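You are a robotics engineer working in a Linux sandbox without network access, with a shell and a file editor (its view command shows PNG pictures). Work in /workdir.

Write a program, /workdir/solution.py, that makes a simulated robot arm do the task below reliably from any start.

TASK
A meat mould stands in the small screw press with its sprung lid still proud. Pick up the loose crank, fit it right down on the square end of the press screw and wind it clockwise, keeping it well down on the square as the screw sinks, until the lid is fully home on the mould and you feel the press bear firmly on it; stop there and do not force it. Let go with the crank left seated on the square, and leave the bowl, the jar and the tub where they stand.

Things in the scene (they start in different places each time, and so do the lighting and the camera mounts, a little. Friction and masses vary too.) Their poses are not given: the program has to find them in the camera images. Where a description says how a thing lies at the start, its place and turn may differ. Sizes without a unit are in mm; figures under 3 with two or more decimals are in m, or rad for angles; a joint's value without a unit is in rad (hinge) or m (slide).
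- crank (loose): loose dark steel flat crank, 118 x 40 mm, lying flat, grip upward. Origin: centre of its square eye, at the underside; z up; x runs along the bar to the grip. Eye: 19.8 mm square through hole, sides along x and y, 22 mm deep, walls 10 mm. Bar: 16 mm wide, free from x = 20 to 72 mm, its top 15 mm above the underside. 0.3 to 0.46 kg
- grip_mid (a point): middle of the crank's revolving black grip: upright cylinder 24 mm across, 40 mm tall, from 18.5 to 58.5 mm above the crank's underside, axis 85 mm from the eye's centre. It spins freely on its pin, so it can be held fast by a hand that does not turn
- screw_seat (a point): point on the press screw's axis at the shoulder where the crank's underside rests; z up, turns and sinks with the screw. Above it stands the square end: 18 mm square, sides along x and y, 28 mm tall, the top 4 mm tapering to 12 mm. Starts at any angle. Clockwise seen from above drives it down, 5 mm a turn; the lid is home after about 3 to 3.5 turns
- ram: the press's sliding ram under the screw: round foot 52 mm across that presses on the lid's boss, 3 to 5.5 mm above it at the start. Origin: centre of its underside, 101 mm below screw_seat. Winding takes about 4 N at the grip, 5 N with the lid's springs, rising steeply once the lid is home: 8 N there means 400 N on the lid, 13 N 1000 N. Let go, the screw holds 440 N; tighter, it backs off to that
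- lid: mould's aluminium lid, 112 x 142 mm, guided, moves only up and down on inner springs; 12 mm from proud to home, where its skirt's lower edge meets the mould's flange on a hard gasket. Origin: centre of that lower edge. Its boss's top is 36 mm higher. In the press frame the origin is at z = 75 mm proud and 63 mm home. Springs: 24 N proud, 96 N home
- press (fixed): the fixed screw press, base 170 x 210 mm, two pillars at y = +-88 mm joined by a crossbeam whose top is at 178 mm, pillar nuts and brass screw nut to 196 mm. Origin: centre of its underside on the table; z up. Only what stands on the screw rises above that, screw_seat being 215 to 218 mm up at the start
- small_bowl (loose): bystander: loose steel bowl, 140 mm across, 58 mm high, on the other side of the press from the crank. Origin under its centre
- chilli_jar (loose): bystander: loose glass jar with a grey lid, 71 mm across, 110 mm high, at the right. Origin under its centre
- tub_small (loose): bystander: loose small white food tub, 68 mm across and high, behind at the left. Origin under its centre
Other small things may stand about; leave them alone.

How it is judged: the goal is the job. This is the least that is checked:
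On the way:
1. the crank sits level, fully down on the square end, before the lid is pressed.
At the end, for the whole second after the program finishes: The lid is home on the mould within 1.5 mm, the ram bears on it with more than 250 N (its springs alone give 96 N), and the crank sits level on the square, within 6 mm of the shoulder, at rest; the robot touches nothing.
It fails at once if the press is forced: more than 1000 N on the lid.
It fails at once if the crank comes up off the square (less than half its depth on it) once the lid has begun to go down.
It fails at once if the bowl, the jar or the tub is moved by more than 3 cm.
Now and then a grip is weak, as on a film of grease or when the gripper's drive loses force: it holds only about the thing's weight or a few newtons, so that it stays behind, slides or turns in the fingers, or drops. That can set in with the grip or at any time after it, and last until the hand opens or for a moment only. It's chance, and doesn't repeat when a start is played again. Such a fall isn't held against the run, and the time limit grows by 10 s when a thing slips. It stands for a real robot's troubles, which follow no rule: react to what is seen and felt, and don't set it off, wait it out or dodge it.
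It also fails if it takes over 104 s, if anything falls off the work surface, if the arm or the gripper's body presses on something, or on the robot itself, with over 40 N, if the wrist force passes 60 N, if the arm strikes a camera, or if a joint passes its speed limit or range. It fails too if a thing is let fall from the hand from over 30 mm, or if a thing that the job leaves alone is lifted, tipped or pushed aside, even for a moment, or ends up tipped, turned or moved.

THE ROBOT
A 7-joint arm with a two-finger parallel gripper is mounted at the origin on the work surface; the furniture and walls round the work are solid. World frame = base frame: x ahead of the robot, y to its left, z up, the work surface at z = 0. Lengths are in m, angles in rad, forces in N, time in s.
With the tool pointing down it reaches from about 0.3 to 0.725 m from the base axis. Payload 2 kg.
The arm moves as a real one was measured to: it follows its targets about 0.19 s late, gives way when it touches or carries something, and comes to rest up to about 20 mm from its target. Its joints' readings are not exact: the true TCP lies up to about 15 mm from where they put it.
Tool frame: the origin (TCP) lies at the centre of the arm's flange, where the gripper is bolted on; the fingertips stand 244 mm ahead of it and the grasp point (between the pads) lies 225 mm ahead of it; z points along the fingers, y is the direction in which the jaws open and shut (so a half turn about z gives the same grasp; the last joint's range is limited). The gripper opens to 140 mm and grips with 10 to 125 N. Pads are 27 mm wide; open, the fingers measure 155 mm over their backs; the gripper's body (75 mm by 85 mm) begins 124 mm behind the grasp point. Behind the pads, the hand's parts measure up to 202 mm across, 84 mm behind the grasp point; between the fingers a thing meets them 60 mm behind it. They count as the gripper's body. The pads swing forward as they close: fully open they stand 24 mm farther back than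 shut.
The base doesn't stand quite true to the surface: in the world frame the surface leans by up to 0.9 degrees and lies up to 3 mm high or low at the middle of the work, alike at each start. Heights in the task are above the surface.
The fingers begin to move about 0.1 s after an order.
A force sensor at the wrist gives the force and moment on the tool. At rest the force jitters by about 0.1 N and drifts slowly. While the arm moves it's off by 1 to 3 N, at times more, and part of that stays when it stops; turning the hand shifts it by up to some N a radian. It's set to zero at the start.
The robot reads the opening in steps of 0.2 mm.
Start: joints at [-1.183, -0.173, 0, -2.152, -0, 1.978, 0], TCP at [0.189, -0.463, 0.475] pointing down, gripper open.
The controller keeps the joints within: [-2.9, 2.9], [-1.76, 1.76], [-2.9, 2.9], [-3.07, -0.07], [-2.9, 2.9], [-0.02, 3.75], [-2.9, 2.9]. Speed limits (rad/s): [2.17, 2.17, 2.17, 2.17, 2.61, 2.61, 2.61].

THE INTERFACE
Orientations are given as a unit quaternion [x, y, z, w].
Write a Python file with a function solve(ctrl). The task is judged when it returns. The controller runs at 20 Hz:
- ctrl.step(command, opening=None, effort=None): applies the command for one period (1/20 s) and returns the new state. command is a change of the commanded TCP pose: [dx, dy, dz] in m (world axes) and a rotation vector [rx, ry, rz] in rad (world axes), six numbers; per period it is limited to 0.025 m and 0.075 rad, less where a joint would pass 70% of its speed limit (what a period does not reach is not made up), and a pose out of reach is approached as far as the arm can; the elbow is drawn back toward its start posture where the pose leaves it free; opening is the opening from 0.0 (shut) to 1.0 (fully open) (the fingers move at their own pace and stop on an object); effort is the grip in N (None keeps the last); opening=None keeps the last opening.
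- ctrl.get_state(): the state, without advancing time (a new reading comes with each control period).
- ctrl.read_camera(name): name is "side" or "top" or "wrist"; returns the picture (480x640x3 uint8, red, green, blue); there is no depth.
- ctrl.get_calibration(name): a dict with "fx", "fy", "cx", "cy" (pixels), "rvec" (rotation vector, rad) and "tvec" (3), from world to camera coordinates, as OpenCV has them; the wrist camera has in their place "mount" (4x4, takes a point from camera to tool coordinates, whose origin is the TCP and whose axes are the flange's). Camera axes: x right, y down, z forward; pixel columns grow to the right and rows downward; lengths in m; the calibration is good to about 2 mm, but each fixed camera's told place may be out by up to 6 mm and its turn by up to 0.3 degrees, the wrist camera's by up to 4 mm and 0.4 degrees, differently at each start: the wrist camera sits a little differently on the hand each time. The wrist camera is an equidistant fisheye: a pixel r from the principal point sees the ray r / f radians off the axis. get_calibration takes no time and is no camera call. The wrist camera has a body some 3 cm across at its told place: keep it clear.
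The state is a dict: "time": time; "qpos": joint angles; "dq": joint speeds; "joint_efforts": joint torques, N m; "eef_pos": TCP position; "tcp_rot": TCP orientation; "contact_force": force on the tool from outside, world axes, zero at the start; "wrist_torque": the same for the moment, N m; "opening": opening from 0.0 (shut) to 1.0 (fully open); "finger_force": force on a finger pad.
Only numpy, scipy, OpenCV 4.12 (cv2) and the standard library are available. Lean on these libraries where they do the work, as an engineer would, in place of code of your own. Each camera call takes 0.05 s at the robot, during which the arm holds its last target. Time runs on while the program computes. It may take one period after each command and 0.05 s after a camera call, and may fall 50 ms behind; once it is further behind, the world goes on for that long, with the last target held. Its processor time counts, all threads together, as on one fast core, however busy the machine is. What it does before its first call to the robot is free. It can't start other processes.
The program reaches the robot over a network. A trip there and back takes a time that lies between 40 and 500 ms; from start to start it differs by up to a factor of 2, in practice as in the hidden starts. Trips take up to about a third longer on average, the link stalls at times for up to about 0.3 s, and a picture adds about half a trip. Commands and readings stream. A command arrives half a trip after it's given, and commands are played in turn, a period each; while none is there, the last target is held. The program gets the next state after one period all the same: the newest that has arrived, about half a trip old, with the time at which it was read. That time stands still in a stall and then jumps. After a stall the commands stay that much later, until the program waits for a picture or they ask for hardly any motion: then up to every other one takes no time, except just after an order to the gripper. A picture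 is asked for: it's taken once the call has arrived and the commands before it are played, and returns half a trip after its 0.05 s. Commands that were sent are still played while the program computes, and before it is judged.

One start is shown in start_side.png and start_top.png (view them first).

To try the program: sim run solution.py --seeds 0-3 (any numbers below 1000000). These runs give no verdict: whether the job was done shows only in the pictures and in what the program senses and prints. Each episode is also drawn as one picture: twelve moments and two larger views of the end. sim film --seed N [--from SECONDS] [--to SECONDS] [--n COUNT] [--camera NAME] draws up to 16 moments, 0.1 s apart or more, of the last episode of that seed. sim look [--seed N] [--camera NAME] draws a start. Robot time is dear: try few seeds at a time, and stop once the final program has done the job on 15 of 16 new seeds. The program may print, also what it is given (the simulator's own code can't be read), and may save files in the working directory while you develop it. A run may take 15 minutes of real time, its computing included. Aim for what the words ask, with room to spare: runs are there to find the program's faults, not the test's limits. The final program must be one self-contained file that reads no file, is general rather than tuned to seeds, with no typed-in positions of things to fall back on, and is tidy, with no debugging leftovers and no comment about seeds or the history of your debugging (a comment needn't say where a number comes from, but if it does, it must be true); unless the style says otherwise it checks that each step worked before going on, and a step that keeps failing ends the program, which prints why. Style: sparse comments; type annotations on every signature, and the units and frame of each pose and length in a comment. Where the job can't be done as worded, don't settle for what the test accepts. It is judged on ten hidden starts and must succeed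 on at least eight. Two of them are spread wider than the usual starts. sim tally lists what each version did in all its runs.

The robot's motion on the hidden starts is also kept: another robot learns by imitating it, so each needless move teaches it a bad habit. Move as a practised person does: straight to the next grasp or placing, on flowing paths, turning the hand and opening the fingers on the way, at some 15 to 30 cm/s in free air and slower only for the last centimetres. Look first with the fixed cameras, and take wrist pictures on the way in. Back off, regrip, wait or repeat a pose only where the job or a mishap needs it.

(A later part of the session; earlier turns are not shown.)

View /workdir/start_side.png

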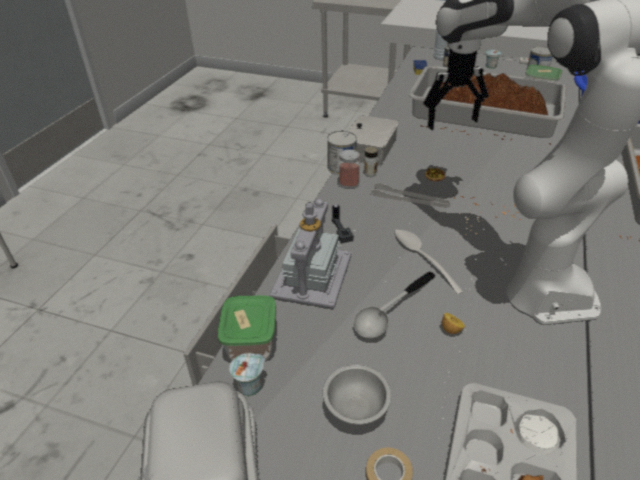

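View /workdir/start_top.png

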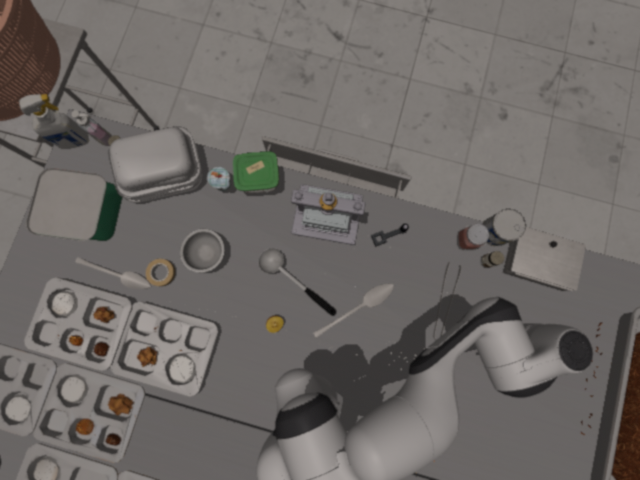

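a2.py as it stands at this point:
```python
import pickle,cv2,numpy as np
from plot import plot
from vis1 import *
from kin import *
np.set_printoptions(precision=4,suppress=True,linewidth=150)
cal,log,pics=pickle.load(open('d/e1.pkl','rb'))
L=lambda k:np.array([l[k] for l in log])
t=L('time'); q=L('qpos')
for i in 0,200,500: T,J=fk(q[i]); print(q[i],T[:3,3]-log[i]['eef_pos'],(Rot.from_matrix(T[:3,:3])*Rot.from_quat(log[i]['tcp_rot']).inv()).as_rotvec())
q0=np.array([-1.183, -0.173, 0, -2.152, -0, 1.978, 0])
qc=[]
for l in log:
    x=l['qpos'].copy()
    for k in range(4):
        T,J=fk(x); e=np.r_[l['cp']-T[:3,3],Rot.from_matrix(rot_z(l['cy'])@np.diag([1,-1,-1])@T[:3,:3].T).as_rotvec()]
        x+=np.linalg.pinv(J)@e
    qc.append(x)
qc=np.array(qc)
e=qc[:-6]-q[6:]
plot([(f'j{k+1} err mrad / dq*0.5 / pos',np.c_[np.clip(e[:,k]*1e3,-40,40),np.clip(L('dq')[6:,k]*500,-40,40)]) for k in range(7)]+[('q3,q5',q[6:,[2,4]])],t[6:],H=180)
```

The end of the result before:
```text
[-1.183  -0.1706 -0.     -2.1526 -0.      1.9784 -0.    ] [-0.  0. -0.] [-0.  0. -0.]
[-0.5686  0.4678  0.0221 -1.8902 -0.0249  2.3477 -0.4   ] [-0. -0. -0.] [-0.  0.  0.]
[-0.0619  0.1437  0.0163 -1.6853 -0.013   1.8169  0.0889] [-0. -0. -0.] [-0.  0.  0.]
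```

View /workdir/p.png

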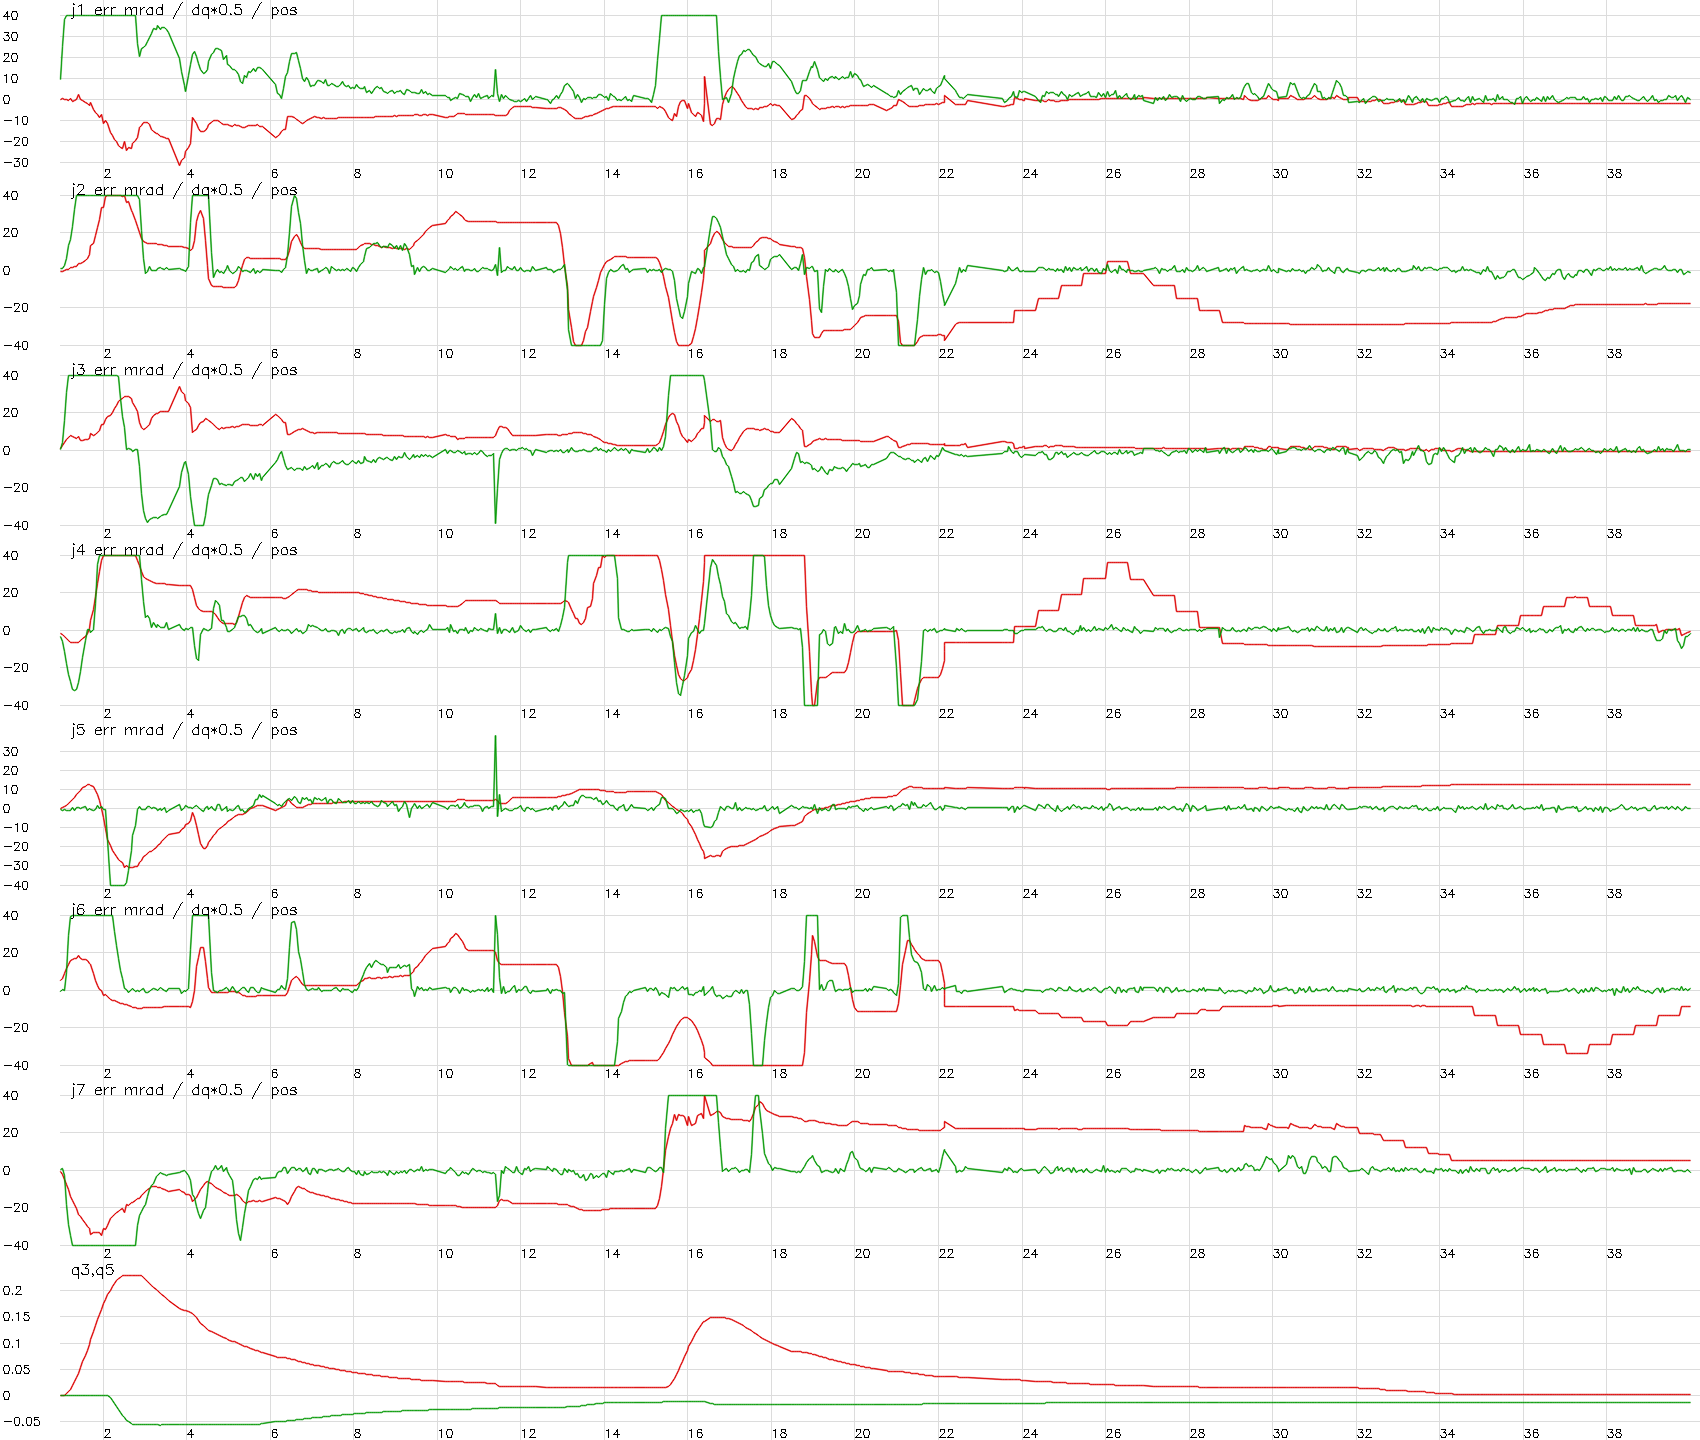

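```bash
cd /workdir; cat >> a2.py <<'E'
tau=L('joint_efforts'); m=np.where(L('tag')=='steps')[0]
idx=m[10::11][:-1]+1
idx=m[10::11]
A=[];B=[]
for a,b in zip(idx[:-1],idx[1:]):
    de=(qc[b]-q[b])-(qc[a]-q[a]); J=fk(q[b])[1]
    dt=tau[b]-tau[a]
    K=np.diag([40,30,50,25,35,25,10])+J.T@np.diag([400]*3+[15]*3)@J
    print(dt, K@de)
E
python3 a2.py
```

```text
[-1.183  -0.1706 -0.     -2.1526 -0.      1.9784 -0.    ] [-0.  0. -0.] [-0.  0. -0.]
[-0.5686  0.4678  0.0221 -1.8902 -0.0249  2.3477 -0.4   ] [-0. -0. -0.] [-0.  0.  0.]
[-0.0619  0.1437  0.0163 -1.6853 -0.013   1.8169  0.0889] [-0. -0. -0.] [-0.  0.  0.]
[-0.0018  0.3275 -0.0176  0.3126  0.0152  0.0438  0.0155] [ 0.0215  0.3427  0.0175  0.309  -0.005   0.0356 -0.0007]
[-0.0175  0.3297 -0.0366  0.3086 -0.0068  0.0048  0.0006] [-0.002   0.3416 -0.0041  0.3127 -0.0044  0.035  -0.0013]
[ 0.0069  0.3116  0.0431  0.3082  0.0005  0.002  -0.0082] [ 0.0064  0.3409  0.0034  0.3158 -0.0063  0.0334 -0.0001]
[-0.0166  0.4202 -0.0451  0.2791  0.0008  0.0611  0.0233] [ 0.0093  0.3929  0.0064  0.2589 -0.0037  0.0173  0.0007]
[-0.0171 -0.3712  0.0278 -0.3375  0.0162 -0.0276 -0.014 ] [-0.0029 -0.338   0.0016 -0.3216  0.0054 -0.0344 -0.0084]
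[ 0.0443 -0.3151 -0.0485 -0.2992  0.0033 -0.0275  0.0211] [-0.0127 -0.3402 -0.0087 -0.3176  0.0042 -0.0341 -0.0055]
[-0.0398 -0.3811 -0.0109 -0.287  -0.0211 -0.065  -0.0464] [-0.0115 -0.3446 -0.0075 -0.3104  0.004  -0.0339 -0.006 ]
[ 0.0178 -0.3311  0.0161 -0.3583 -0.0175 -0.0218  0.0244] [-0.0125 -0.3481 -0.009  -0.3054  0.0031 -0.0342 -0.005 ]
[-0.0072 -0.3314 -0.0018 -0.2846  0.0127 -0.0397 -0.0004] [-0.014  -0.3442 -0.0103 -0.3057  0.0041 -0.0357 -0.0048]
[-0.1542 -0.02   -0.0485 -0.0223 -0.0168  0.0172  0.0286] [-0.0249 -0.0157 -0.0359 -0.0125 -0.0042 -0.0014  0.0495]
[-0.0131 -0.0088  0.0755 -0.005  -0.0312 -0.0241 -0.0115] [ 0.037  -0.0121  0.0345 -0.0146  0.0025 -0.0019  0.0032]
[ 0.0317  0.0031  0.0307 -0.008   0.0433  0.0004  0.0425] [ 0.0265 -0.0128  0.0256 -0.0108  0.0026 -0.001  -0.0007]
[ 0.0182 -0.0307  0.0946  0.0103  0.0091  0.0029 -0.033 ] [-0.0014 -0.0187 -0.0012 -0.0066 -0.0003 -0.0005 -0.0006]
[-0.0306 -0.0225 -0.0076 -0.0201 -0.0355  0.0183 -0.    ] [ 0.0214 -0.0053  0.0208 -0.0127  0.0023 -0.0013 -0.0011]
[-0.0828  0.034  -0.0904 -0.0068  0.003   0.0063 -0.067 ] [-0.2044  0.0128 -0.1806  0.008  -0.0214 -0.0007 -0.0679]
[-0.1196 -0.0171 -0.0065  0.0394  0.0192 -0.0083 -0.0997] [-0.0368  0.0135 -0.0162  0.0092 -0.0006  0.001  -0.0807]
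[-0.1509  0.0393 -0.0186  0.0059 -0.0236 -0.0088 -0.0687] [-0.0906  0.0107 -0.0693  0.0131 -0.0087  0.0014 -0.0763]
[-0.1495 -0.0057  0.0456  0.0018 -0.0143  0.0002 -0.0635] [-0.0916  0.0142 -0.0701  0.0121 -0.0081  0.0018 -0.0765]
[-0.195   0.0031 -0.0692 -0.0222 -0.0286 -0.0104 -0.0795] [-0.1069  0.012  -0.0852  0.0154 -0.0093  0.0012 -0.0743]
[-0.0203 -0.3822  0.0143  0.4552  0.0139 -0.0785  0.0157] [-0.0073 -0.4019 -0.0077  0.4569 -0.0022 -0.0671  0.0008]
[ 0.0011  0.2217  0.0292  0.2095 -0.0186 -0.126   0.0086] [-0.0002  0.037  -0.0015  0.1975  0.0006 -0.1269  0.0002]
[-0.0243  0.0521  0.0031  0.2249 -0.0154 -0.0918 -0.033 ] [ 0.0003 -0.0045 -0.0012  0.2249 -0.0003 -0.1209  0.0007]
[-0.0222  0.0709  0.002   0.2118  0.0207 -0.1141  0.0241] [-0.0015  0.005  -0.0028  0.2209 -0.0004 -0.1225 -0.0002]
[-0.0142  0.0659 -0.0111  0.2541 -0.0145 -0.1238  0.002 ] [-0.005  -0.0008 -0.0065  0.2284 -0.0006 -0.1202  0.0013]
[-0.022   0.4308  0.0266 -0.4896  0.0349  0.0478 -0.0054] [ 0.0034  0.5213  0.0036 -0.5413  0.0012  0.0476 -0.0008]
[ 0.0436  0.4764  0.0338 -0.5658 -0.0469  0.0579  0.0153] [ 0.0049  0.4772  0.0052 -0.51    0.0007  0.0545 -0.0016]
[-0.0579  0.4742 -0.0372 -0.4801  0.0112  0.0719 -0.0467] [ 0.0003  0.4826  0.0005 -0.5107  0.0006  0.0548 -0.0002]
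[ 0.0195  0.1527  0.031  -0.1009  0.0067  0.1477  0.0028] [ 0.0057  0.1724  0.0059 -0.1566  0.0018  0.1494 -0.0008]
[ 0.001   0.0371  0.022  -0.0299  0.007   0.1741  0.0249] [-0.0026  0.0256 -0.0024  0.0124 -0.0009  0.1946 -0.0001]
```

```bash
cd /workdir; cat > a3.py <<'E'
exec(open('a2.py').read().split('e=qc[:-6]')[0])
sh=3
fr=[];dq=L('dq')
for i in range(sh,len(t)):
    J=fk(q[i])[1]
    K=np.diag([40,30,50,25,35,25,10])+J.T@np.diag([400]*3+[15]*3)@J
    D=np.diag([4,6,5,5,3,2,1])+J.T@np.diag([37]*3+[2]*3)@J
    F=np.zeros(6); F[2]=-4 if t[i]>13 else 0
    fr.append(K@(qc[i-sh]-q[i])-D@dq[i]+J.T@F)
fr=np.array(fr)
plot([(f'j{k+1} net torque / dq*10',np.c_[np.clip(fr[:,k],-2.5,2.5),np.clip(dq[sh:,k]*10,-1,1)]) for k in range(7)],t[sh:],H=200)
E
python3 a3.py
```

View /workdir/p.png

```text
[-1.183  -0.1706 -0.     -2.1526 -0.      1.9784 -0.    ] [-0.  0. -0.] [-0.  0. -0.]
[-0.5686  0.4678  0.0221 -1.8902 -0.0249  2.3477 -0.4   ] [-0. -0. -0.] [-0.  0.  0.]
[-0.0619  0.1437  0.0163 -1.6853 -0.013   1.8169  0.0889] [-0. -0. -0.] [-0.  0.  0.]
```

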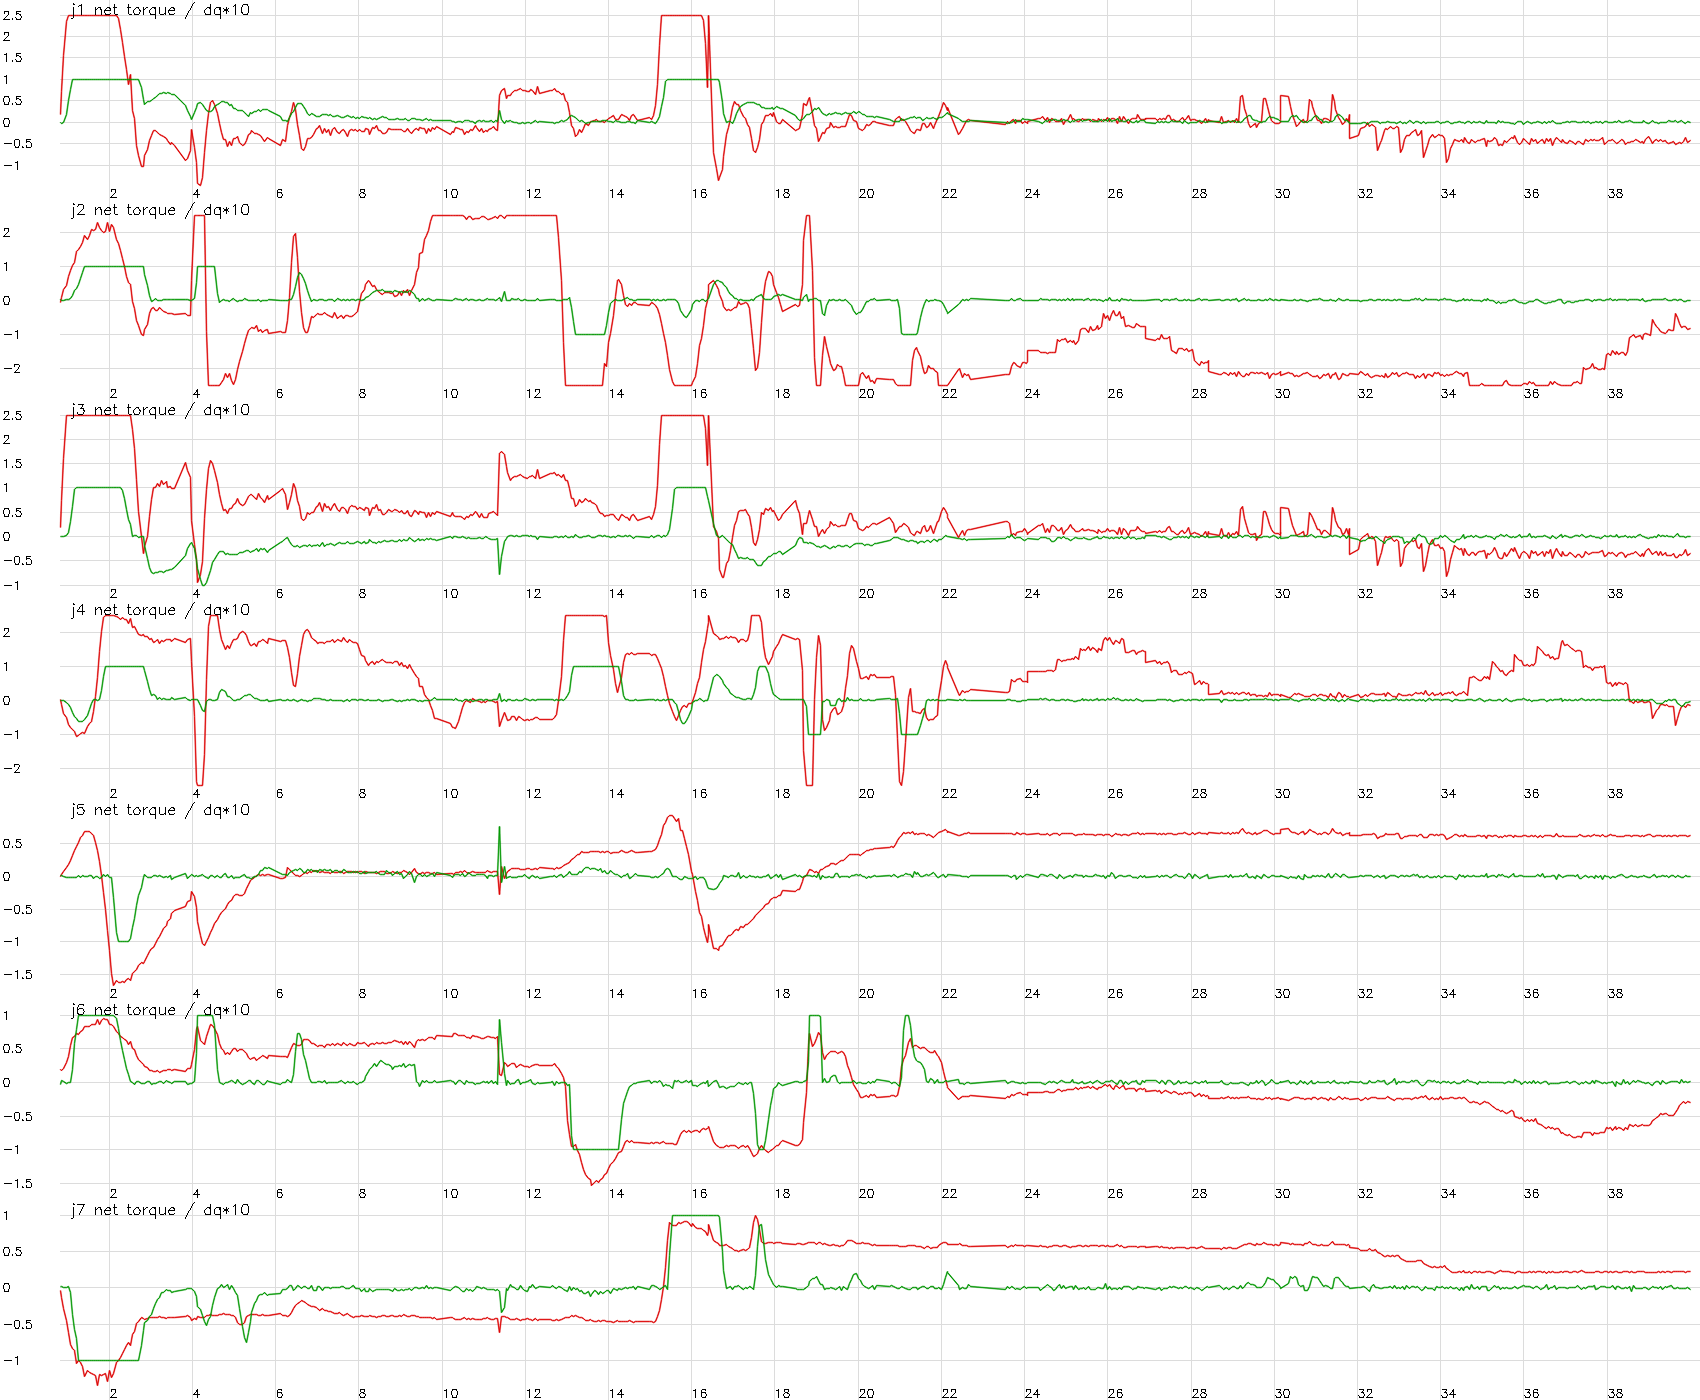

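```bash
cd /workdir; (for s in $(seq 48 159); do sim look --seed $s --camera top; done >/dev/null) ; ls pics | wc -l
cat > part_a.py <<'E'
"""Fit a loose crank on the screw of a press and wind the mould's lid home.

Units are m, rad, N and s. Frames: world (the robot's base, as the joints read it), tool (at the
flange, z along the fingers) and crank (centre of the eye's underside, x to the grip, z up).
A "place" is [x, y, z, yaw] in the world frame, in m and rad.
"""
from collections.abc import Callable
from typing import Any

import cv2
import numpy as np
from scipy.ndimage import gaussian_filter1d
from scipy.optimize import least_squares
from scipy.spatial.transform import Rotation

Array = np.ndarray

# Crank, m, crank frame.
EYE_HALF, HOLE_HALF, EYE_TOP = 0.020, 0.0099, 0.022
BAR_HALF, BAR_TOP = 0.008, 0.015
THROW, GRIP_RADIUS, GRIP_FOOT, GRIP_TOP, PIN_RADIUS = 0.085, 0.012, 0.0185, 0.0585, 0.006
# Press, m; heights above the table, the square's above the seat.
NUT_RADIUS, NUT_TOP, COLLAR_RADIUS, SEAT = 0.024, 0.196, 0.017, 0.2165
SQUARE_HALF, TIP_HALF, TAPER_FOOT, SQUARE_TOP = 0.009, 0.006, 0.024, 0.028
PITCH = 0.005


class Failure(Exception):
    """A step that cannot be made to work."""


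def rot_z(angle: float) -> Array:
    c, s = np.cos(angle), np.sin(angle)
    return np.array([[c, -s, 0.0], [s, c, 0.0], [0.0, 0.0, 1.0]])


def wrap(angle: float, period: float = 2 * np.pi) -> float:
    return (angle + period / 2) % period - period / 2


def shifted(place: Array, along: float = 0.0, up: float = 0.0) -> Array:
    """The place moved along its own x and upward, m."""
    return place + [along * np.cos(place[3]), along * np.sin(place[3]), up, 0.0]


E
cat > part_v.py <<'E'
# ---------------------------------------------------------------- seeing

class View:
    """A picture, with its camera's rotation and position (m) in the world frame."""

    def __init__(self, image: Array, calibration: dict, rot: Array, pos: Array) -> None:
        self.rot, self.pos = rot, pos
        self.fisheye = "mount" in calibration
        self.focal = np.array([calibration["fx"], calibration["fy"]])
        self.centre = np.array([calibration["cx"], calibration["cy"]])
        rgb = image.astype(np.float32)
        self.grey = cv2.GaussianBlur(rgb.mean(axis=2), (0, 0), 0.6)
        tint = np.median((rgb[::8, ::8] + 1) / (rgb[::8, ::8, 1:2] + 1), axis=(0, 1))
        red, green, blue = cv2.split(cv2.GaussianBlur(rgb / tint, (0, 0), 0.6))
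        self.brass = np.clip(red - blue, 0, None) * (red > green)

    def project(self, points: Array) -> Array:
        """Pixels of world points (m)."""
        q = (points - self.pos) @ self.rot
        radius = np.hypot(q[..., 0], q[..., 1]) + 1e-12
        scale = np.arctan2(radius, q[..., 2]) / radius if self.fisheye else 1 / q[..., 2]
        return q[..., :2] * scale[..., None] * self.focal + self.centre

    def plan(self, layer: Array, xs: Array, ys: Array, z: float) -> Array:
        """The layer redrawn on a level grid (world, m); rows run along y."""
        gx, gy = np.meshgrid(xs, ys)
        return sample(layer, self.project(np.stack([gx, gy, np.full_like(gx, z)], axis=-1)))

    def across(self, edges: Array) -> tuple[Array, Array]:
        """Pixels of edge points (world, m) and unit normals to the right of the edges' run."""
        pixels = self.project(edges[:, :3])
        run = self.project(edges[:, :3] + 1e-4 * edges[:, 3:6]) - pixels
        return pixels, np.c_[-run[:, 1], run[:, 0]] / np.linalg.norm(run, axis=1)[:, None]


def sample(layer: Array, pixels: Array) -> Array:
    return cv2.remap(layer, pixels.astype(np.float32), None, cv2.INTER_LINEAR,
                     borderMode=cv2.BORDER_REPLICATE)


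# An edge point is a row [x, y, z (m), direction of run, part]. Seen from above, the layer
# that it is looked for in is brighter to the right of its run.
EYE, HOLE, BAR, GRIP, PIN, NUT, COLLAR = range(7)


def line(start: Array, end: Array, count: int, part: int) -> Array:
    run = np.subtract(end, start)
    points = start + np.outer((np.arange(count) + 0.5) / count, run)
    return np.c_[points, np.tile([*run / np.linalg.norm(run), part], (count, 1))]


def arc(centre: Array, radius: float, angles: Array, sense: int, part: int) -> Array:
    """Level arc about centre (m), run anticlockwise for sense 1."""
    c, s, zero = np.cos(angles), np.sin(angles), np.zeros(len(angles))
    return np.c_[centre + radius * np.c_[c, s, zero], -sense * s, sense * c, zero, zero + part]


def placed(edges: Array, pose: Array) -> Array:
    """Edges in the world frame, for pose [x, y, z, yaw, pitch, roll] (world; m, rad)."""
    rot = Rotation.from_euler("ZYX", pose[3:]).as_matrix()
    return np.c_[edges[:, :3] @ rot.T + pose[:3], edges[:, 3:6] @ rot.T, edges[:, 6]]


def camera_in(view: View, pose: Array) -> Array:
    """The camera's position (m) in the frame of the pose."""
    return Rotation.from_euler("ZYX", pose[3:]).inv().apply(view.pos - pose[:3])


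def crank_edges(camera: Array) -> Array:
    """The crank's outline seen from camera (m, crank frame)."""
    def wall(start: tuple, end: tuple, top: float, count: int, part: int) -> Array:
        outward = np.array([end[1] - start[1], start[0] - end[0]])
        z = 0.001 if outward @ (camera[:2] - start) > 0 else top - 0.001
        return line(np.array([*start, z]), np.array([*end, z]), count, part)

    e, h, b = EYE_HALF, HOLE_HALF, BAR_HALF
    edges = [wall((-e, 0.016), (-e, -0.016), EYE_TOP, 10, EYE)]
    for s in (1, -1):
        edges += [wall(*[(-0.016, -s * e), (0.017, -s * e)][::s], EYE_TOP, 10, EYE),
                  wall(*[(e, s * 0.012), (e, s * 0.018)][::s], EYE_TOP, 2, EYE),
                  wall((s * h, s * 0.006), (s * h, -s * 0.006), EYE_TOP, 5, HOLE),
                  wall((-s * 0.006, s * h), (s * 0.006, s * h), EYE_TOP, 5, HOLE),
                  wall(*[(0.026, -s * b), (0.066, -s * b)][::s], BAR_TOP, 8, BAR)]
    away = np.arctan2(-camera[1], THROW - camera[0])
    top = np.array([THROW, 0.0, GRIP_TOP])
    edges += [arc(top, GRIP_RADIUS - 0.0005, away + np.linspace(-1.5, 1.5, 10), 1, GRIP),
              arc(top, PIN_RADIUS, np.arange(12) * np.pi / 6, -1, PIN)]
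    return np.vstack(edges)


def screw_edges(camera: Array) -> Array:
    """Borders of the brass nut seen from camera (m, frame of the screw's seat)."""
    angles = np.arange(48) * np.pi / 24
    return np.vstack([arc(np.array([0, 0, NUT_TOP - SEAT - 0.001]), NUT_RADIUS, angles, -1, NUT),
                      arc(np.array([0, 0, -0.001]), COLLAR_RADIUS, angles, 1, COLLAR)])


def fit_edges(view: View, layer: Array, model: Callable[[Array], Array], guess: Array,
              spread: Array, reaches: tuple) -> tuple[Array, Array]:
    """Draws a model's pose (world; m, rad) onto edges within each of the reaches (pixels).

    spread is the guess's uncertainty. Also returns the share of each part's points that fit.
    """
    pose = guess.copy()
    for reach in reaches:
        edges = model(camera_in(view, pose))
        pixels, normals = view.across(placed(edges, pose))
        offsets = np.arange(-reach - 1, reach + 1.1, 0.5)
        probes = pixels[:, None] + offsets[:, None] * normals[:, None]
        profile = sample(layer, probes)
        slope = profile[:, 2:] - profile[:, :-2]
        peaks = (slope[:, 1:-1] >= slope[:, :-2]) & (slope[:, 1:-1] > slope[:, 2:])
        contrast = slope[:, 1:-1] / (sample(view.grey, probes)[:, 2:-2] + 15) * peaks
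        merit = np.minimum(contrast, 0.15) * np.exp(-0.5 * (offsets[2:-2] / reach) ** 2)
        rows, best = np.arange(len(edges)), merit.argmax(axis=1)
        left, mid, right = (slope[rows, best + k] for k in range(3))
        bend = np.minimum(left - 2 * mid + right, -1e-6)
        found = offsets[best + 2] + 0.25 * np.clip((left - right) / bend, -1, 1)
        seen = contrast[rows, best] > 0.03
        target = pixels + found[:, None] * normals

        def misfit(trial: Array) -> Array:
            return ((view.project(placed(edges, trial)[:, :3]) - target) * normals).sum(axis=1)

        def residuals(step: Array) -> Array:
            return np.r_[misfit(guess + step * spread)[seen], 0.4 * step]

        pose = guess + spread * least_squares(residuals, (pose - guess) / spread, loss="cauchy",
                                              f_scale=0.2 * reach, max_nfev=8).x
    good = seen & (np.abs(misfit(pose)) < 1.0)
    parts = edges[:, 6].astype(int)
    return pose, np.bincount(parts, good) / np.maximum(np.bincount(parts), 1)


def crank_likeness(view: View, place: Array) -> tuple[float, Array]:
    """How like the crank (0 to 1) the picture is near a place, and the best place there."""
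    pose = np.r_[place, 0.0, 0.0]
    edges = crank_edges(camera_in(view, pose))
    size = np.linalg.norm(view.pos - place[:3]) / view.focal[0]  # m per pixel
    step = max(0.5 * size, 0.0008)
    moves = step * np.mgrid[-2:3, -2:3, 0:1].reshape(3, -1).T
    members = edges[:, 6] == np.arange(5)[:, None]
    best = (0.0, place)
    for turn in (-0.05, -0.025, 0.0, 0.025, 0.05):
        trial = shifted(shifted(place, THROW / 2) + [0, 0, 0, turn], -THROW / 2)
        world = placed(edges, np.r_[trial, 0.0, 0.0])
        normals = view.across(world)[1]
        pixels = view.project(world[:, :3] + moves[:, None])
        out, inside = (sample(view.grey, pixels + s * normals) + 8 for s in (1.0, -1.0))
        marks = np.tanh(np.log(out / inside) / 0.2) @ members.T / members.sum(axis=1)
        scores = np.prod(np.clip(marks, 0.05, 1) ** [0.35, 0.15, 0.2, 0.15, 0.15], axis=1)
        if scores.max() > best[0]:
            best = (float(scores.max()), trial + np.r_[moves[scores.argmax()], 0.0])
    return best


def find_cranks(view: View, centre: Array, reach: tuple, cell: float) -> list[tuple[float, Array]]:
    """Likeness and place of upright cranks within reach (x, y; m) of centre, best first."""
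    margin = int(0.1 / cell)
    xs, ys = (centre[k] + cell * np.arange(-int(reach[k] / cell) - margin,
                                           int(reach[k] / cell) + margin + 1) for k in (0, 1))
    layer = np.log(view.grey + 8)
    body = cv2.GaussianBlur(view.plan(layer, xs, ys, centre[2] + BAR_TOP), (0, 0), 0.6)
    gx, gy = cv2.Sobel(body, cv2.CV_32F, 1, 0) / 8, cv2.Sobel(body, cv2.CV_32F, 0, 1) / 8
    norm = np.hypot(gx, gy) + 0.04
    grip = cv2.erode(view.plan(layer, xs, ys, centre[2] + 0.04), np.ones((3, 3)))
    grip = np.clip((np.median(body) - cv2.GaussianBlur(grip, (0, 0), 0.006 / cell)) / 1.3, 0, 1)
    edges = crank_edges(np.array([0.0, 0.0, 1.0]))
    edges = edges[edges[:, 6] <= BAR][::2]

    def at(image: Array, offset: Array) -> Array:
        i, j = np.rint(offset[:2] / cell).astype(int)
        return image[margin + j:len(ys) - margin + j, margin + i:len(xs) - margin + i]

    rough = []
    for yaw in np.radians(np.arange(0, 360, 6)):
        rot = rot_z(yaw)
        slopes = [(gx * float(rot[0, k]) + gy * float(rot[1, k])) / norm for k in (0, 1)]
        score = 0.35 * len(edges) * at(grip, THROW * rot[:, 0])
        for edge in edges:
            slope = at(slopes[int(abs(edge[3]) > 0.5)], rot @ edge[:3])
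            score += slope if edge[4] - edge[3] > 0 else -slope
        for _ in range(3):
            _, value, _, (i, j) = cv2.minMaxLoc(score)
            rough.append((value, np.array([xs[margin + i], ys[margin + j], centre[2], yaw])))
            cv2.circle(score, (i, j), int(0.02 / cell), 0.0, -1)
    rough.sort(key=lambda found: -found[0])
    count = 12 if view.fisheye else 60
    return sorted((crank_likeness(view, place) for _, place in rough[:count]), key=lambda f: -f[0])


def find_nut(view: View, centre: Array, reach: tuple, cell: float) -> tuple[float, Array]:
    """Likeness and position (world, m) of the brass ring within reach (x, y; m) of centre."""
    xs, ys = (centre[k] + np.arange(-reach[k], reach[k], cell) for k in (0, 1))
    brass = view.plan(np.minimum(view.brass / (view.grey + 10), 0.5), xs, ys, centre[2])
    n = int(0.04 / cell)
    radius = cell * np.hypot(*np.mgrid[-n:n + 1, -n:n + 1])
    ring, outside, inside = abs(radius - 0.02) < 0.004, abs(radius - 0.034) < 0.005, radius < 0.01
    kernel = ring / ring.sum() - outside / outside.sum() - 0.7 * inside / inside.sum()
    _, value, _, (i, j) = cv2.minMaxLoc(cv2.filter2D(brass, -1, kernel))
    return value, np.array([xs[i], ys[j], centre[2]])


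def square_marks(view: View, seat: Array) -> Array:
    """How well the square's edges show for each yaw of 0 to 89 degrees; seat: world, m."""
    corners = np.array([[1, -1], [1, 1], [-1, 1], [-1, -1], [1, -1]])
    top, shoulder, foot = (np.c_[half * corners, np.full(5, z)] for half, z in (
        (TIP_HALF, SQUARE_TOP), (SQUARE_HALF, TAPER_FOOT), (SQUARE_HALF, 0.0)))
    edges = np.vstack([line(ring[k], ring[k + 1], 12, k) for ring in (top, shoulder, foot)
                       for k in range(4)])
    moves = 0.5 * np.mgrid[-2:3, -2:3].reshape(2, -1).T
    marks = []
    for yaw in np.radians(np.arange(90)):
        pose = np.r_[seat, yaw, 0.0, 0.0]
        camera = camera_in(view, pose)
        facing = np.r_[camera[:2], -camera[:2]] > SQUARE_HALF
        pixels, normals = view.across(placed(edges, pose))
        probes = pixels + moves[:, None]
        step = np.log((sample(view.grey, probes + 0.8 * normals) + 8)
                      / (sample(view.grey, probes - 0.8 * normals) + 8))
        steady = np.abs(np.tanh(step / 0.08).reshape(len(moves), 12, 12).mean(axis=2))
        shown = np.r_[np.ones(8), facing]
        marks.append((steady @ shown).max() / 8)
    return np.array(marks)


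E
cat > lib.py <<'E'
exec(open('part_a.py').read()+open('part_v.py').read())
import pickle,time
np.set_printoptions(precision=4,suppress=True,linewidth=170)
def mkview(cal,n,im,s):
    c=cal[n]
    if n!='wrist':
        R=Rotation.from_rotvec(c['rvec']).as_matrix(); return View(im,c,R.T,-R.T@c['tvec'])
    R=Rotation.from_quat(s['tcp_rot']).as_matrix(); M=c['mount']
    return View(im,c,R@M[:3,:3],s['eef_pos']+R@M[:3,3])
def draw(im,v,E,c,r=110,S=600,g=1.7):
    c=np.array(c).astype(int); k=S/(2*r)
    M=np.array([[k,0,-(c[0]-r)*k],[0,k,-(c[1]-r)*k]])
    o=cv2.warpAffine(np.clip(im[...,::-1]*g,0,255).astype('u1'),M,(S,S),flags=cv2.INTER_CUBIC)
    for p in v.project(E[:,:3]): cv2.circle(o,tuple(np.rint(M@[*p,1]).astype(int)),1,(0,0,255),-1)
    return o
def mont(o,n,fn='m.png'):
    o=o+[o[0]*0]*(-len(o)%n); cv2.imwrite(fn,np.vstack([np.hstack(o[i:i+n]) for i in range(0,len(o),n)]))
E
cat > t2.py <<'E'
exec(open('lib.py').read())
cal,log,pics=pickle.load(open('d/e1.pkl','rb'))
W=[p for p in pics if p[0]=='wrist']; o=[]
for n,im,s,tag in W[:4]:
    v=mkview(cal,n,im,s); t=time.time()
    f=find_cranks(v,np.array([.494,-.313,0.0]),(.035,.035),.002); 
    pose,sh=fit_edges(v,v.grey,crank_edges,np.r_[f[0][1],0,0],np.array([.01,.01,.015,.1,.02,.02]),(6,3,2))
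    print(f[0],pose,sh,time.time()-t)
    E=placed(crank_edges(camera_in(v,pose)),pose); o.append(draw(im,v,E,v.project(E[:,:3]).mean(0)+[0,30],130))
for n,im,s,tag in W[5:7]:
    v=mkview(cal,n,im,s)
    sc,p=find_nut(v,np.array([.56,-.026,.205]),(.07,.07),.001)
    pose,sh=fit_edges(v,v.brass,screw_edges,np.r_[p+[0,0,.02],0,0,0],np.array([.01,.01,.015,1e-3,1e-3,1e-3]),(5,3,2))
    m=square_marks(v,pose[:3])
    print(sc,p,pose,sh,m.argmax(),m[::5])
    E=placed(screw_edges(camera_in(v,pose)),pose); o.append(draw(im,v,E,v.project(E[:,:3]).mean(0),45))
mont(o,3)
E
python3 t2.py
```

View /workdir/m.png

```text
167
(0.7384704279814038, array([ 0.4994, -0.3272,  0.    ,  6.0987])) [ 0.4972 -0.3264  0.0078  6.0876 -0.0151 -0.0355] [1.     1.     1.     1.     0.1667] 0.07360696792602539
(0.45257371899927273, array([ 0.4992, -0.3243,  0.    ,  6.1237])) [ 0.498  -0.3235  0.008   6.0879 -0.0092 -0.034 ] [1.     1.     1.     1.     0.0833] 0.07815408706665039
(0.372620050366368, array([ 0.4992, -0.3231,  0.    ,  6.1237])) [ 0.498  -0.3225  0.0086  6.0889 -0.005  -0.0323] [1.     0.9    1.     1.     0.0833] 0.05810809135437012
(0.2983639640424339, array([ 0.4996, -0.3286,  0.    ,  0.    ])) [ 0.4983 -0.3288  0.0075 -0.0845 -0.0209 -0.0697] [0.5294 0.8    0.125  0.1    0.4167] 0.05353832244873047
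0.3439296782016754 [ 0.564 -0.037  0.205] [ 0.564  -0.0355  0.2338  0.     -0.0006 -0.0352] [0.     0.     0.     0.     0.     1.     0.9167] 60 [0.3172 0.2568 0.242  0.2434 0.2565 0.2673 0.2776 0.3054 0.3584 0.4367 0.5209 0.624  0.6805 0.639  0.5404 0.4195 0.3686 0.338 ]
0.26481395959854126 [ 0.563 -0.035  0.205] [ 0.5638 -0.0348  0.2337  0.     -0.     -0.0008] [0.     0.     0.     0.     0.     0.6875 0.6042] 66 [0.3757 0.3384 0.3111 0.306  0.2695 0.2821 0.2756 0.2979 0.3332 0.3732 0.4505 0.5061 0.5638 0.5563 0.5424 0.496  0.4771 0.435 ]
```

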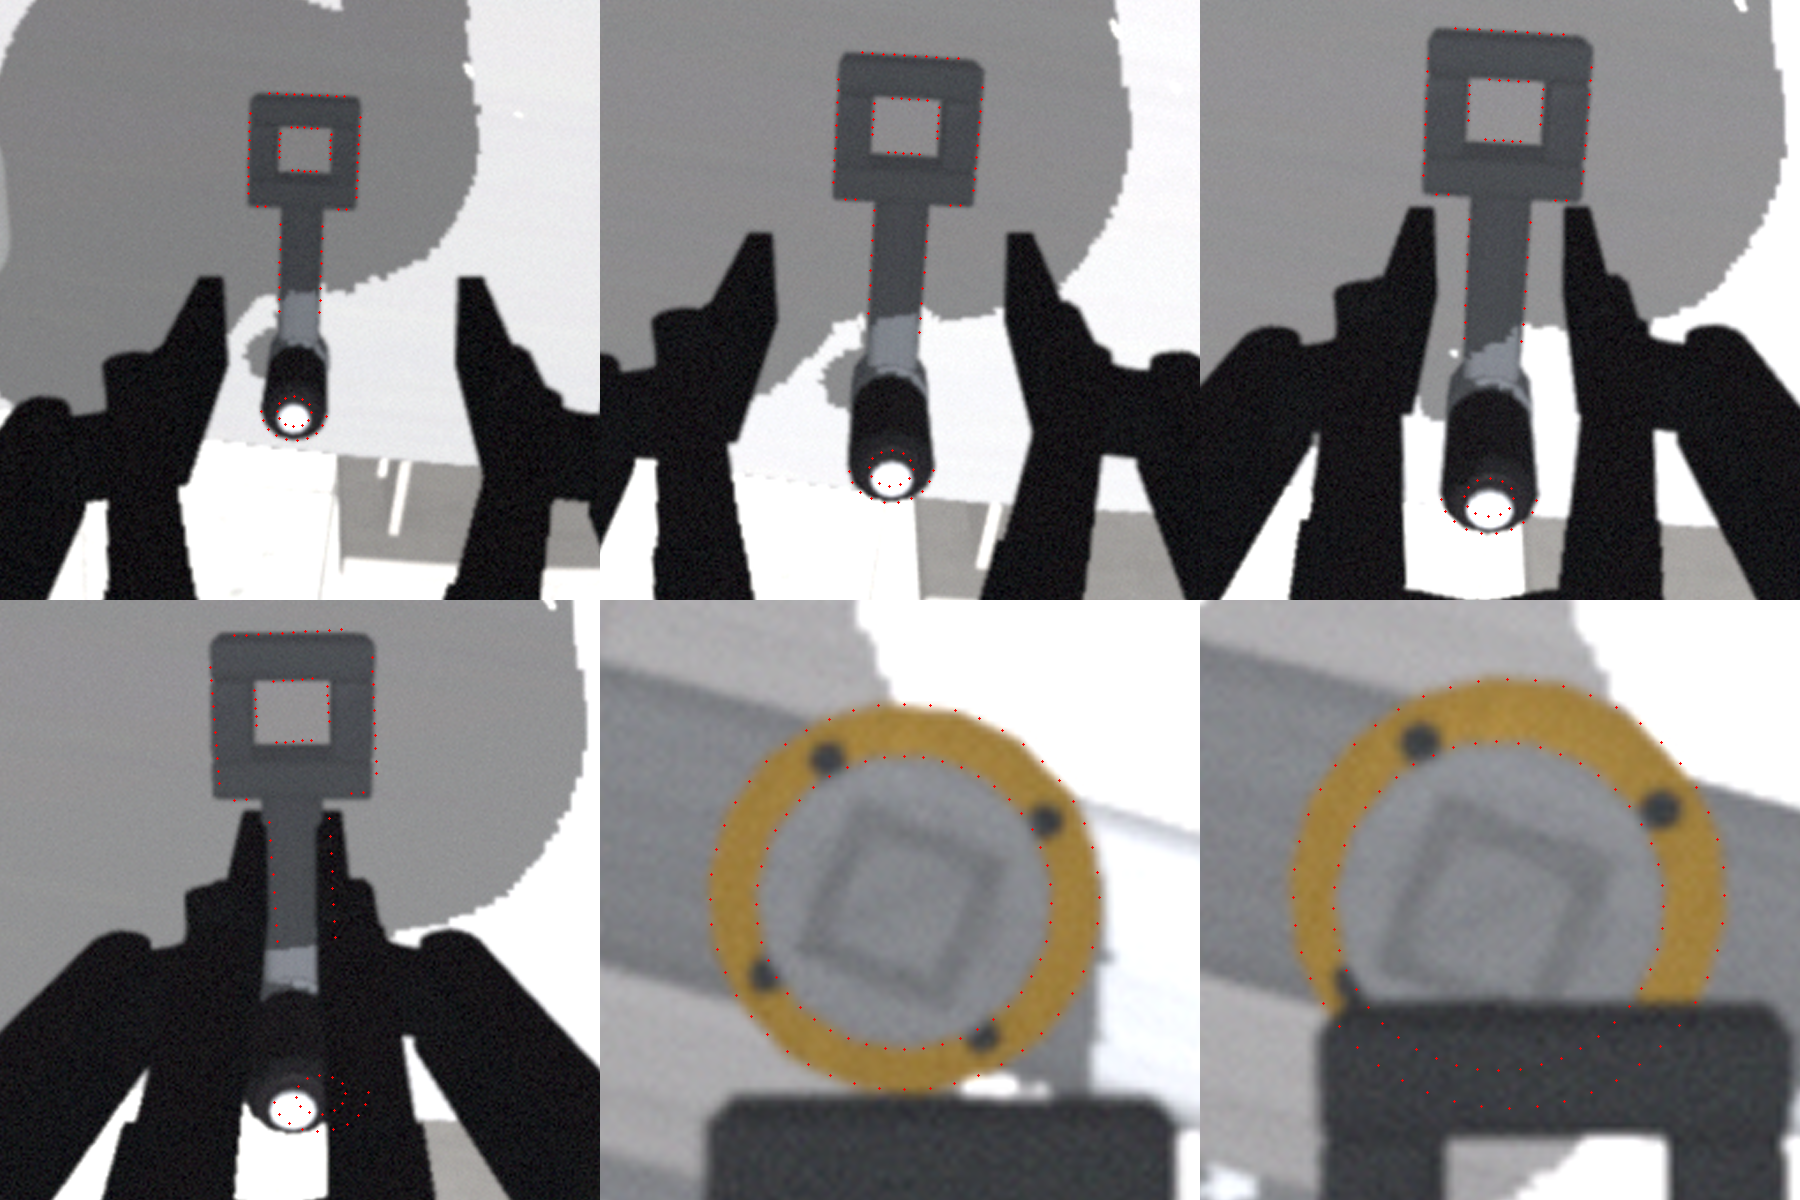

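```bash
cd /workdir; sed -i 's/arc(top, PIN_RADIUS,/arc(np.array([THROW, 0.0, PIN_TOP]), PIN_RADIUS,/; s/    good = seen & /    global RMS; RMS=(misfit(pose),seen,edges[:,6])\n&/' part_v.py
sed -i 's/^THROW, GRIP_RADIUS.*/THROW, GRIP_RADIUS, GRIP_FOOT, GRIP_TOP = 0.085, 0.012, 0.0185, 0.0585\nPIN_RADIUS, PIN_TOP = 0.0055, 0.061/' part_a.py
cat > t3.py <<'E'
exec(open('lib.py').read())
cal,log,pics=pickle.load(open('d/e1.pkl','rb'))
W=[p for p in pics if p[0]=='wrist']; V=[mkview(cal,*p[:3]) for p in W]
for PIN_TOP in .0595,.0605,.0615,.0625:
  for v in V[:3]:
    pose,sh=fit_edges(v,v.grey,crank_edges,np.array([.498,-.324,.008,6.088,0,0]),np.array([.01,.01,.015,.1,.05,.05]),(6,3,2))
    r,s,p=RMS
    print(PIN_TOP,pose,np.array([r[s&(p==k)].mean() for k in range(5)]),r[s].std())
for NUT_RADIUS,COLLAR_RADIUS in (.024,.017),(.024,.0165),(.025,.017),(.023,.016),(.024,.016):
  for v in V[5:7]:
    pose,sh=fit_edges(v,v.brass,screw_edges,np.array([.564,-.035,.23,0,0,0]),np.array([.01,.01,.025,1e-4,.05,.05]),(5,3,2))
    r,s,p=RMS; print(NUT_RADIUS,COLLAR_RADIUS,pose,np.array([r[s&(p==k)].mean() for k in (5,6)]),r[s].std())
held=lambda c:(lambda e:e[np.isin(e[:,6],(EYE,HOLE,PIN))])(crank_edges(c))
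PIN_TOP=.0605
for n,im,s,tag in W[3:]:
    M=cal['wrist']['mount']; D=np.diag([1.,-1,-1]); v=View(im,cal['wrist'],D@M[:3,:3],D@M[:3,3])
    pose,sh=fit_edges(v,v.grey,held,np.array([-.042,0,-.244,0,0,0]),np.array([.01,.005,.01,.03,.1,.03]),(8,4,2))
    print(pose,sh)
for l in log:
    if l['tag']=='press' and 18.9<l['time']<19.2: print(l['eef_pos'],l['contact_force'])
E
python3 t3.py
```

```text
0.0595 [ 0.4966 -0.326   0.013   6.0881 -0.018  -0.0357] [ 0.2095  0.0954  0.1171  1.8762 -0.0346] 0.5982527880726958
0.0595 [ 0.4975 -0.3234  0.0127  6.0892 -0.0293 -0.035 ] [ 0.2108  0.062   0.1783  1.4486 -0.1286] 0.42327124354409024
0.0595 [ 0.498  -0.3225  0.0085  6.0896 -0.0048 -0.0311] [-0.2069  0.4933 -0.0622  0.2883 -0.212 ] 0.44568690210355266
0.0605 [ 0.4968 -0.3261  0.0119  6.0883 -0.0188 -0.0355] [ 0.1394  0.1412  0.0883  1.6228 -0.0381] 0.5394326734584465
0.0605 [ 0.4977 -0.3235  0.0116  6.089  -0.027  -0.0355] [ 0.0792  0.1409  0.1512  1.6606 -0.0906] 0.39921796840838364
0.0605 [ 0.4978 -0.3225  0.0116  6.0892 -0.0264 -0.0353] [ 0.0941  0.1024  0.215   2.4315 -0.0842] 0.6581571265926783
0.0615 [ 0.4969 -0.3261  0.0108  6.0881 -0.0173 -0.0357] [ 0.0472  0.19    0.0506  1.1911 -0.016 ] 0.41529026610477354
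0.0615 [ 0.4978 -0.3235  0.0106  6.0891 -0.0213 -0.0362] [-0.0267  0.2319  0.0639  1.7841 -0.0717] 0.5712314495903427
0.0615 [ 0.4979 -0.3225  0.0106  6.0893 -0.021  -0.0353] [-0.0272  0.2071  0.1544  1.9334 -0.0595] 0.5599871805261176
0.0625 [ 0.497  -0.3263  0.0095  6.0878 -0.0158 -0.0368] [-0.036   0.2425  0.0161  0.8035  0.0017] 0.3153044128449828
0.0625 [ 0.4979 -0.3235  0.0093  6.0888 -0.014  -0.0357] [-0.1349  0.3373  0.002   1.0822 -0.0158] 0.4242065754029163
0.0625 [ 0.498  -0.3226  0.0095  6.0896 -0.014  -0.0346] [-0.1112  0.3488  0.0533  1.3037  0.0118] 0.4823136309304145
0.024 0.017 [ 0.5639 -0.0354  0.2336  0.     -0.0182 -0.0366] [ 0.0249 -0.0045] 0.2749207407073801
0.024 0.017 [ 0.5638 -0.0345  0.2332 -0.     -0.0011 -0.0183] [0.0755 0.0495] 0.3579328522756264
0.024 0.0165 [ 0.5638 -0.0353  0.2368 -0.     -0.0127 -0.0346] [-0.2735 -0.3965] 0.24932178971980223
0.024 0.0165 [ 0.5632 -0.0343  0.2362  0.     -0.031  -0.0247] [-0.1517 -0.1707] 0.25043601994880316
0.025 0.017 [ 0.5636 -0.036   0.223  -0.     -0.0408 -0.0314] [-0.1863 -0.7768] 0.49852897616094516
0.025 0.017 [ 0.5635 -0.035   0.2256  0.     -0.0437 -0.0229] [-0.2093 -0.3575] 0.3758868009995345
0.023 0.016 [ 0.5634 -0.0348  0.2481  0.     -0.0171 -0.038 ] [-0.1363 -0.1598] 0.20084044989989544
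0.023 0.016 [ 0.5629 -0.0337  0.2458 -0.     -0.0154 -0.0238] [-0.0403 -0.0324] 0.2027115392821884
0.024 0.016 [ 0.5635 -0.0344  0.2351  0.     -0.0314 -0.0775] [-0.1084 -1.1115] 0.787772296247728
0.024 0.016 [ 0.5625 -0.0346  0.2361 -0.     -0.0581 -0.0145] [-0.1482 -0.6283] 0.6158345294680752
[-0.0402  0.     -0.2455 -0.0077 -0.0362 -0.0238] [1. 1. 0. 0. 1.]
[-0.0401  0.     -0.2458 -0.0049 -0.0438 -0.0184] [0.9706 1.     0.     0.     1.    ]
[-0.0399 -0.0001 -0.2461 -0.0065 -0.0509 -0.0217] [1. 1. 0. 0. 1.]
[-0.04    0.     -0.2459 -0.0045 -0.0444 -0.0172] [1. 1. 0. 0. 1.]
[-0.04   -0.0001 -0.2458 -0.0057 -0.0427 -0.0211] [0.9706 1.     0.     0.     1.    ]
[-0.04   -0.     -0.2459 -0.0053 -0.0427 -0.0201] [0.9412 1.     0.     0.     1.    ]
[ 0.6382 -0.0385  0.518 ] [-2.1939 -0.5436 -4.6076]
[ 0.6379 -0.0379  0.5111] [-2.4938 -1.2363 -5.6846]
[ 0.6374 -0.0373  0.5043] [-2.9003 -1.0811 -5.8485]
[ 0.6368 -0.0368  0.4988] [-2.436  -0.5026 -2.54  ]
[ 0.6367 -0.0367  0.4979] [-3.031  -0.4007  2.966 ]
[ 0.6364 -0.0366  0.4991] [-2.8736 -0.2467 -2.9393]
```

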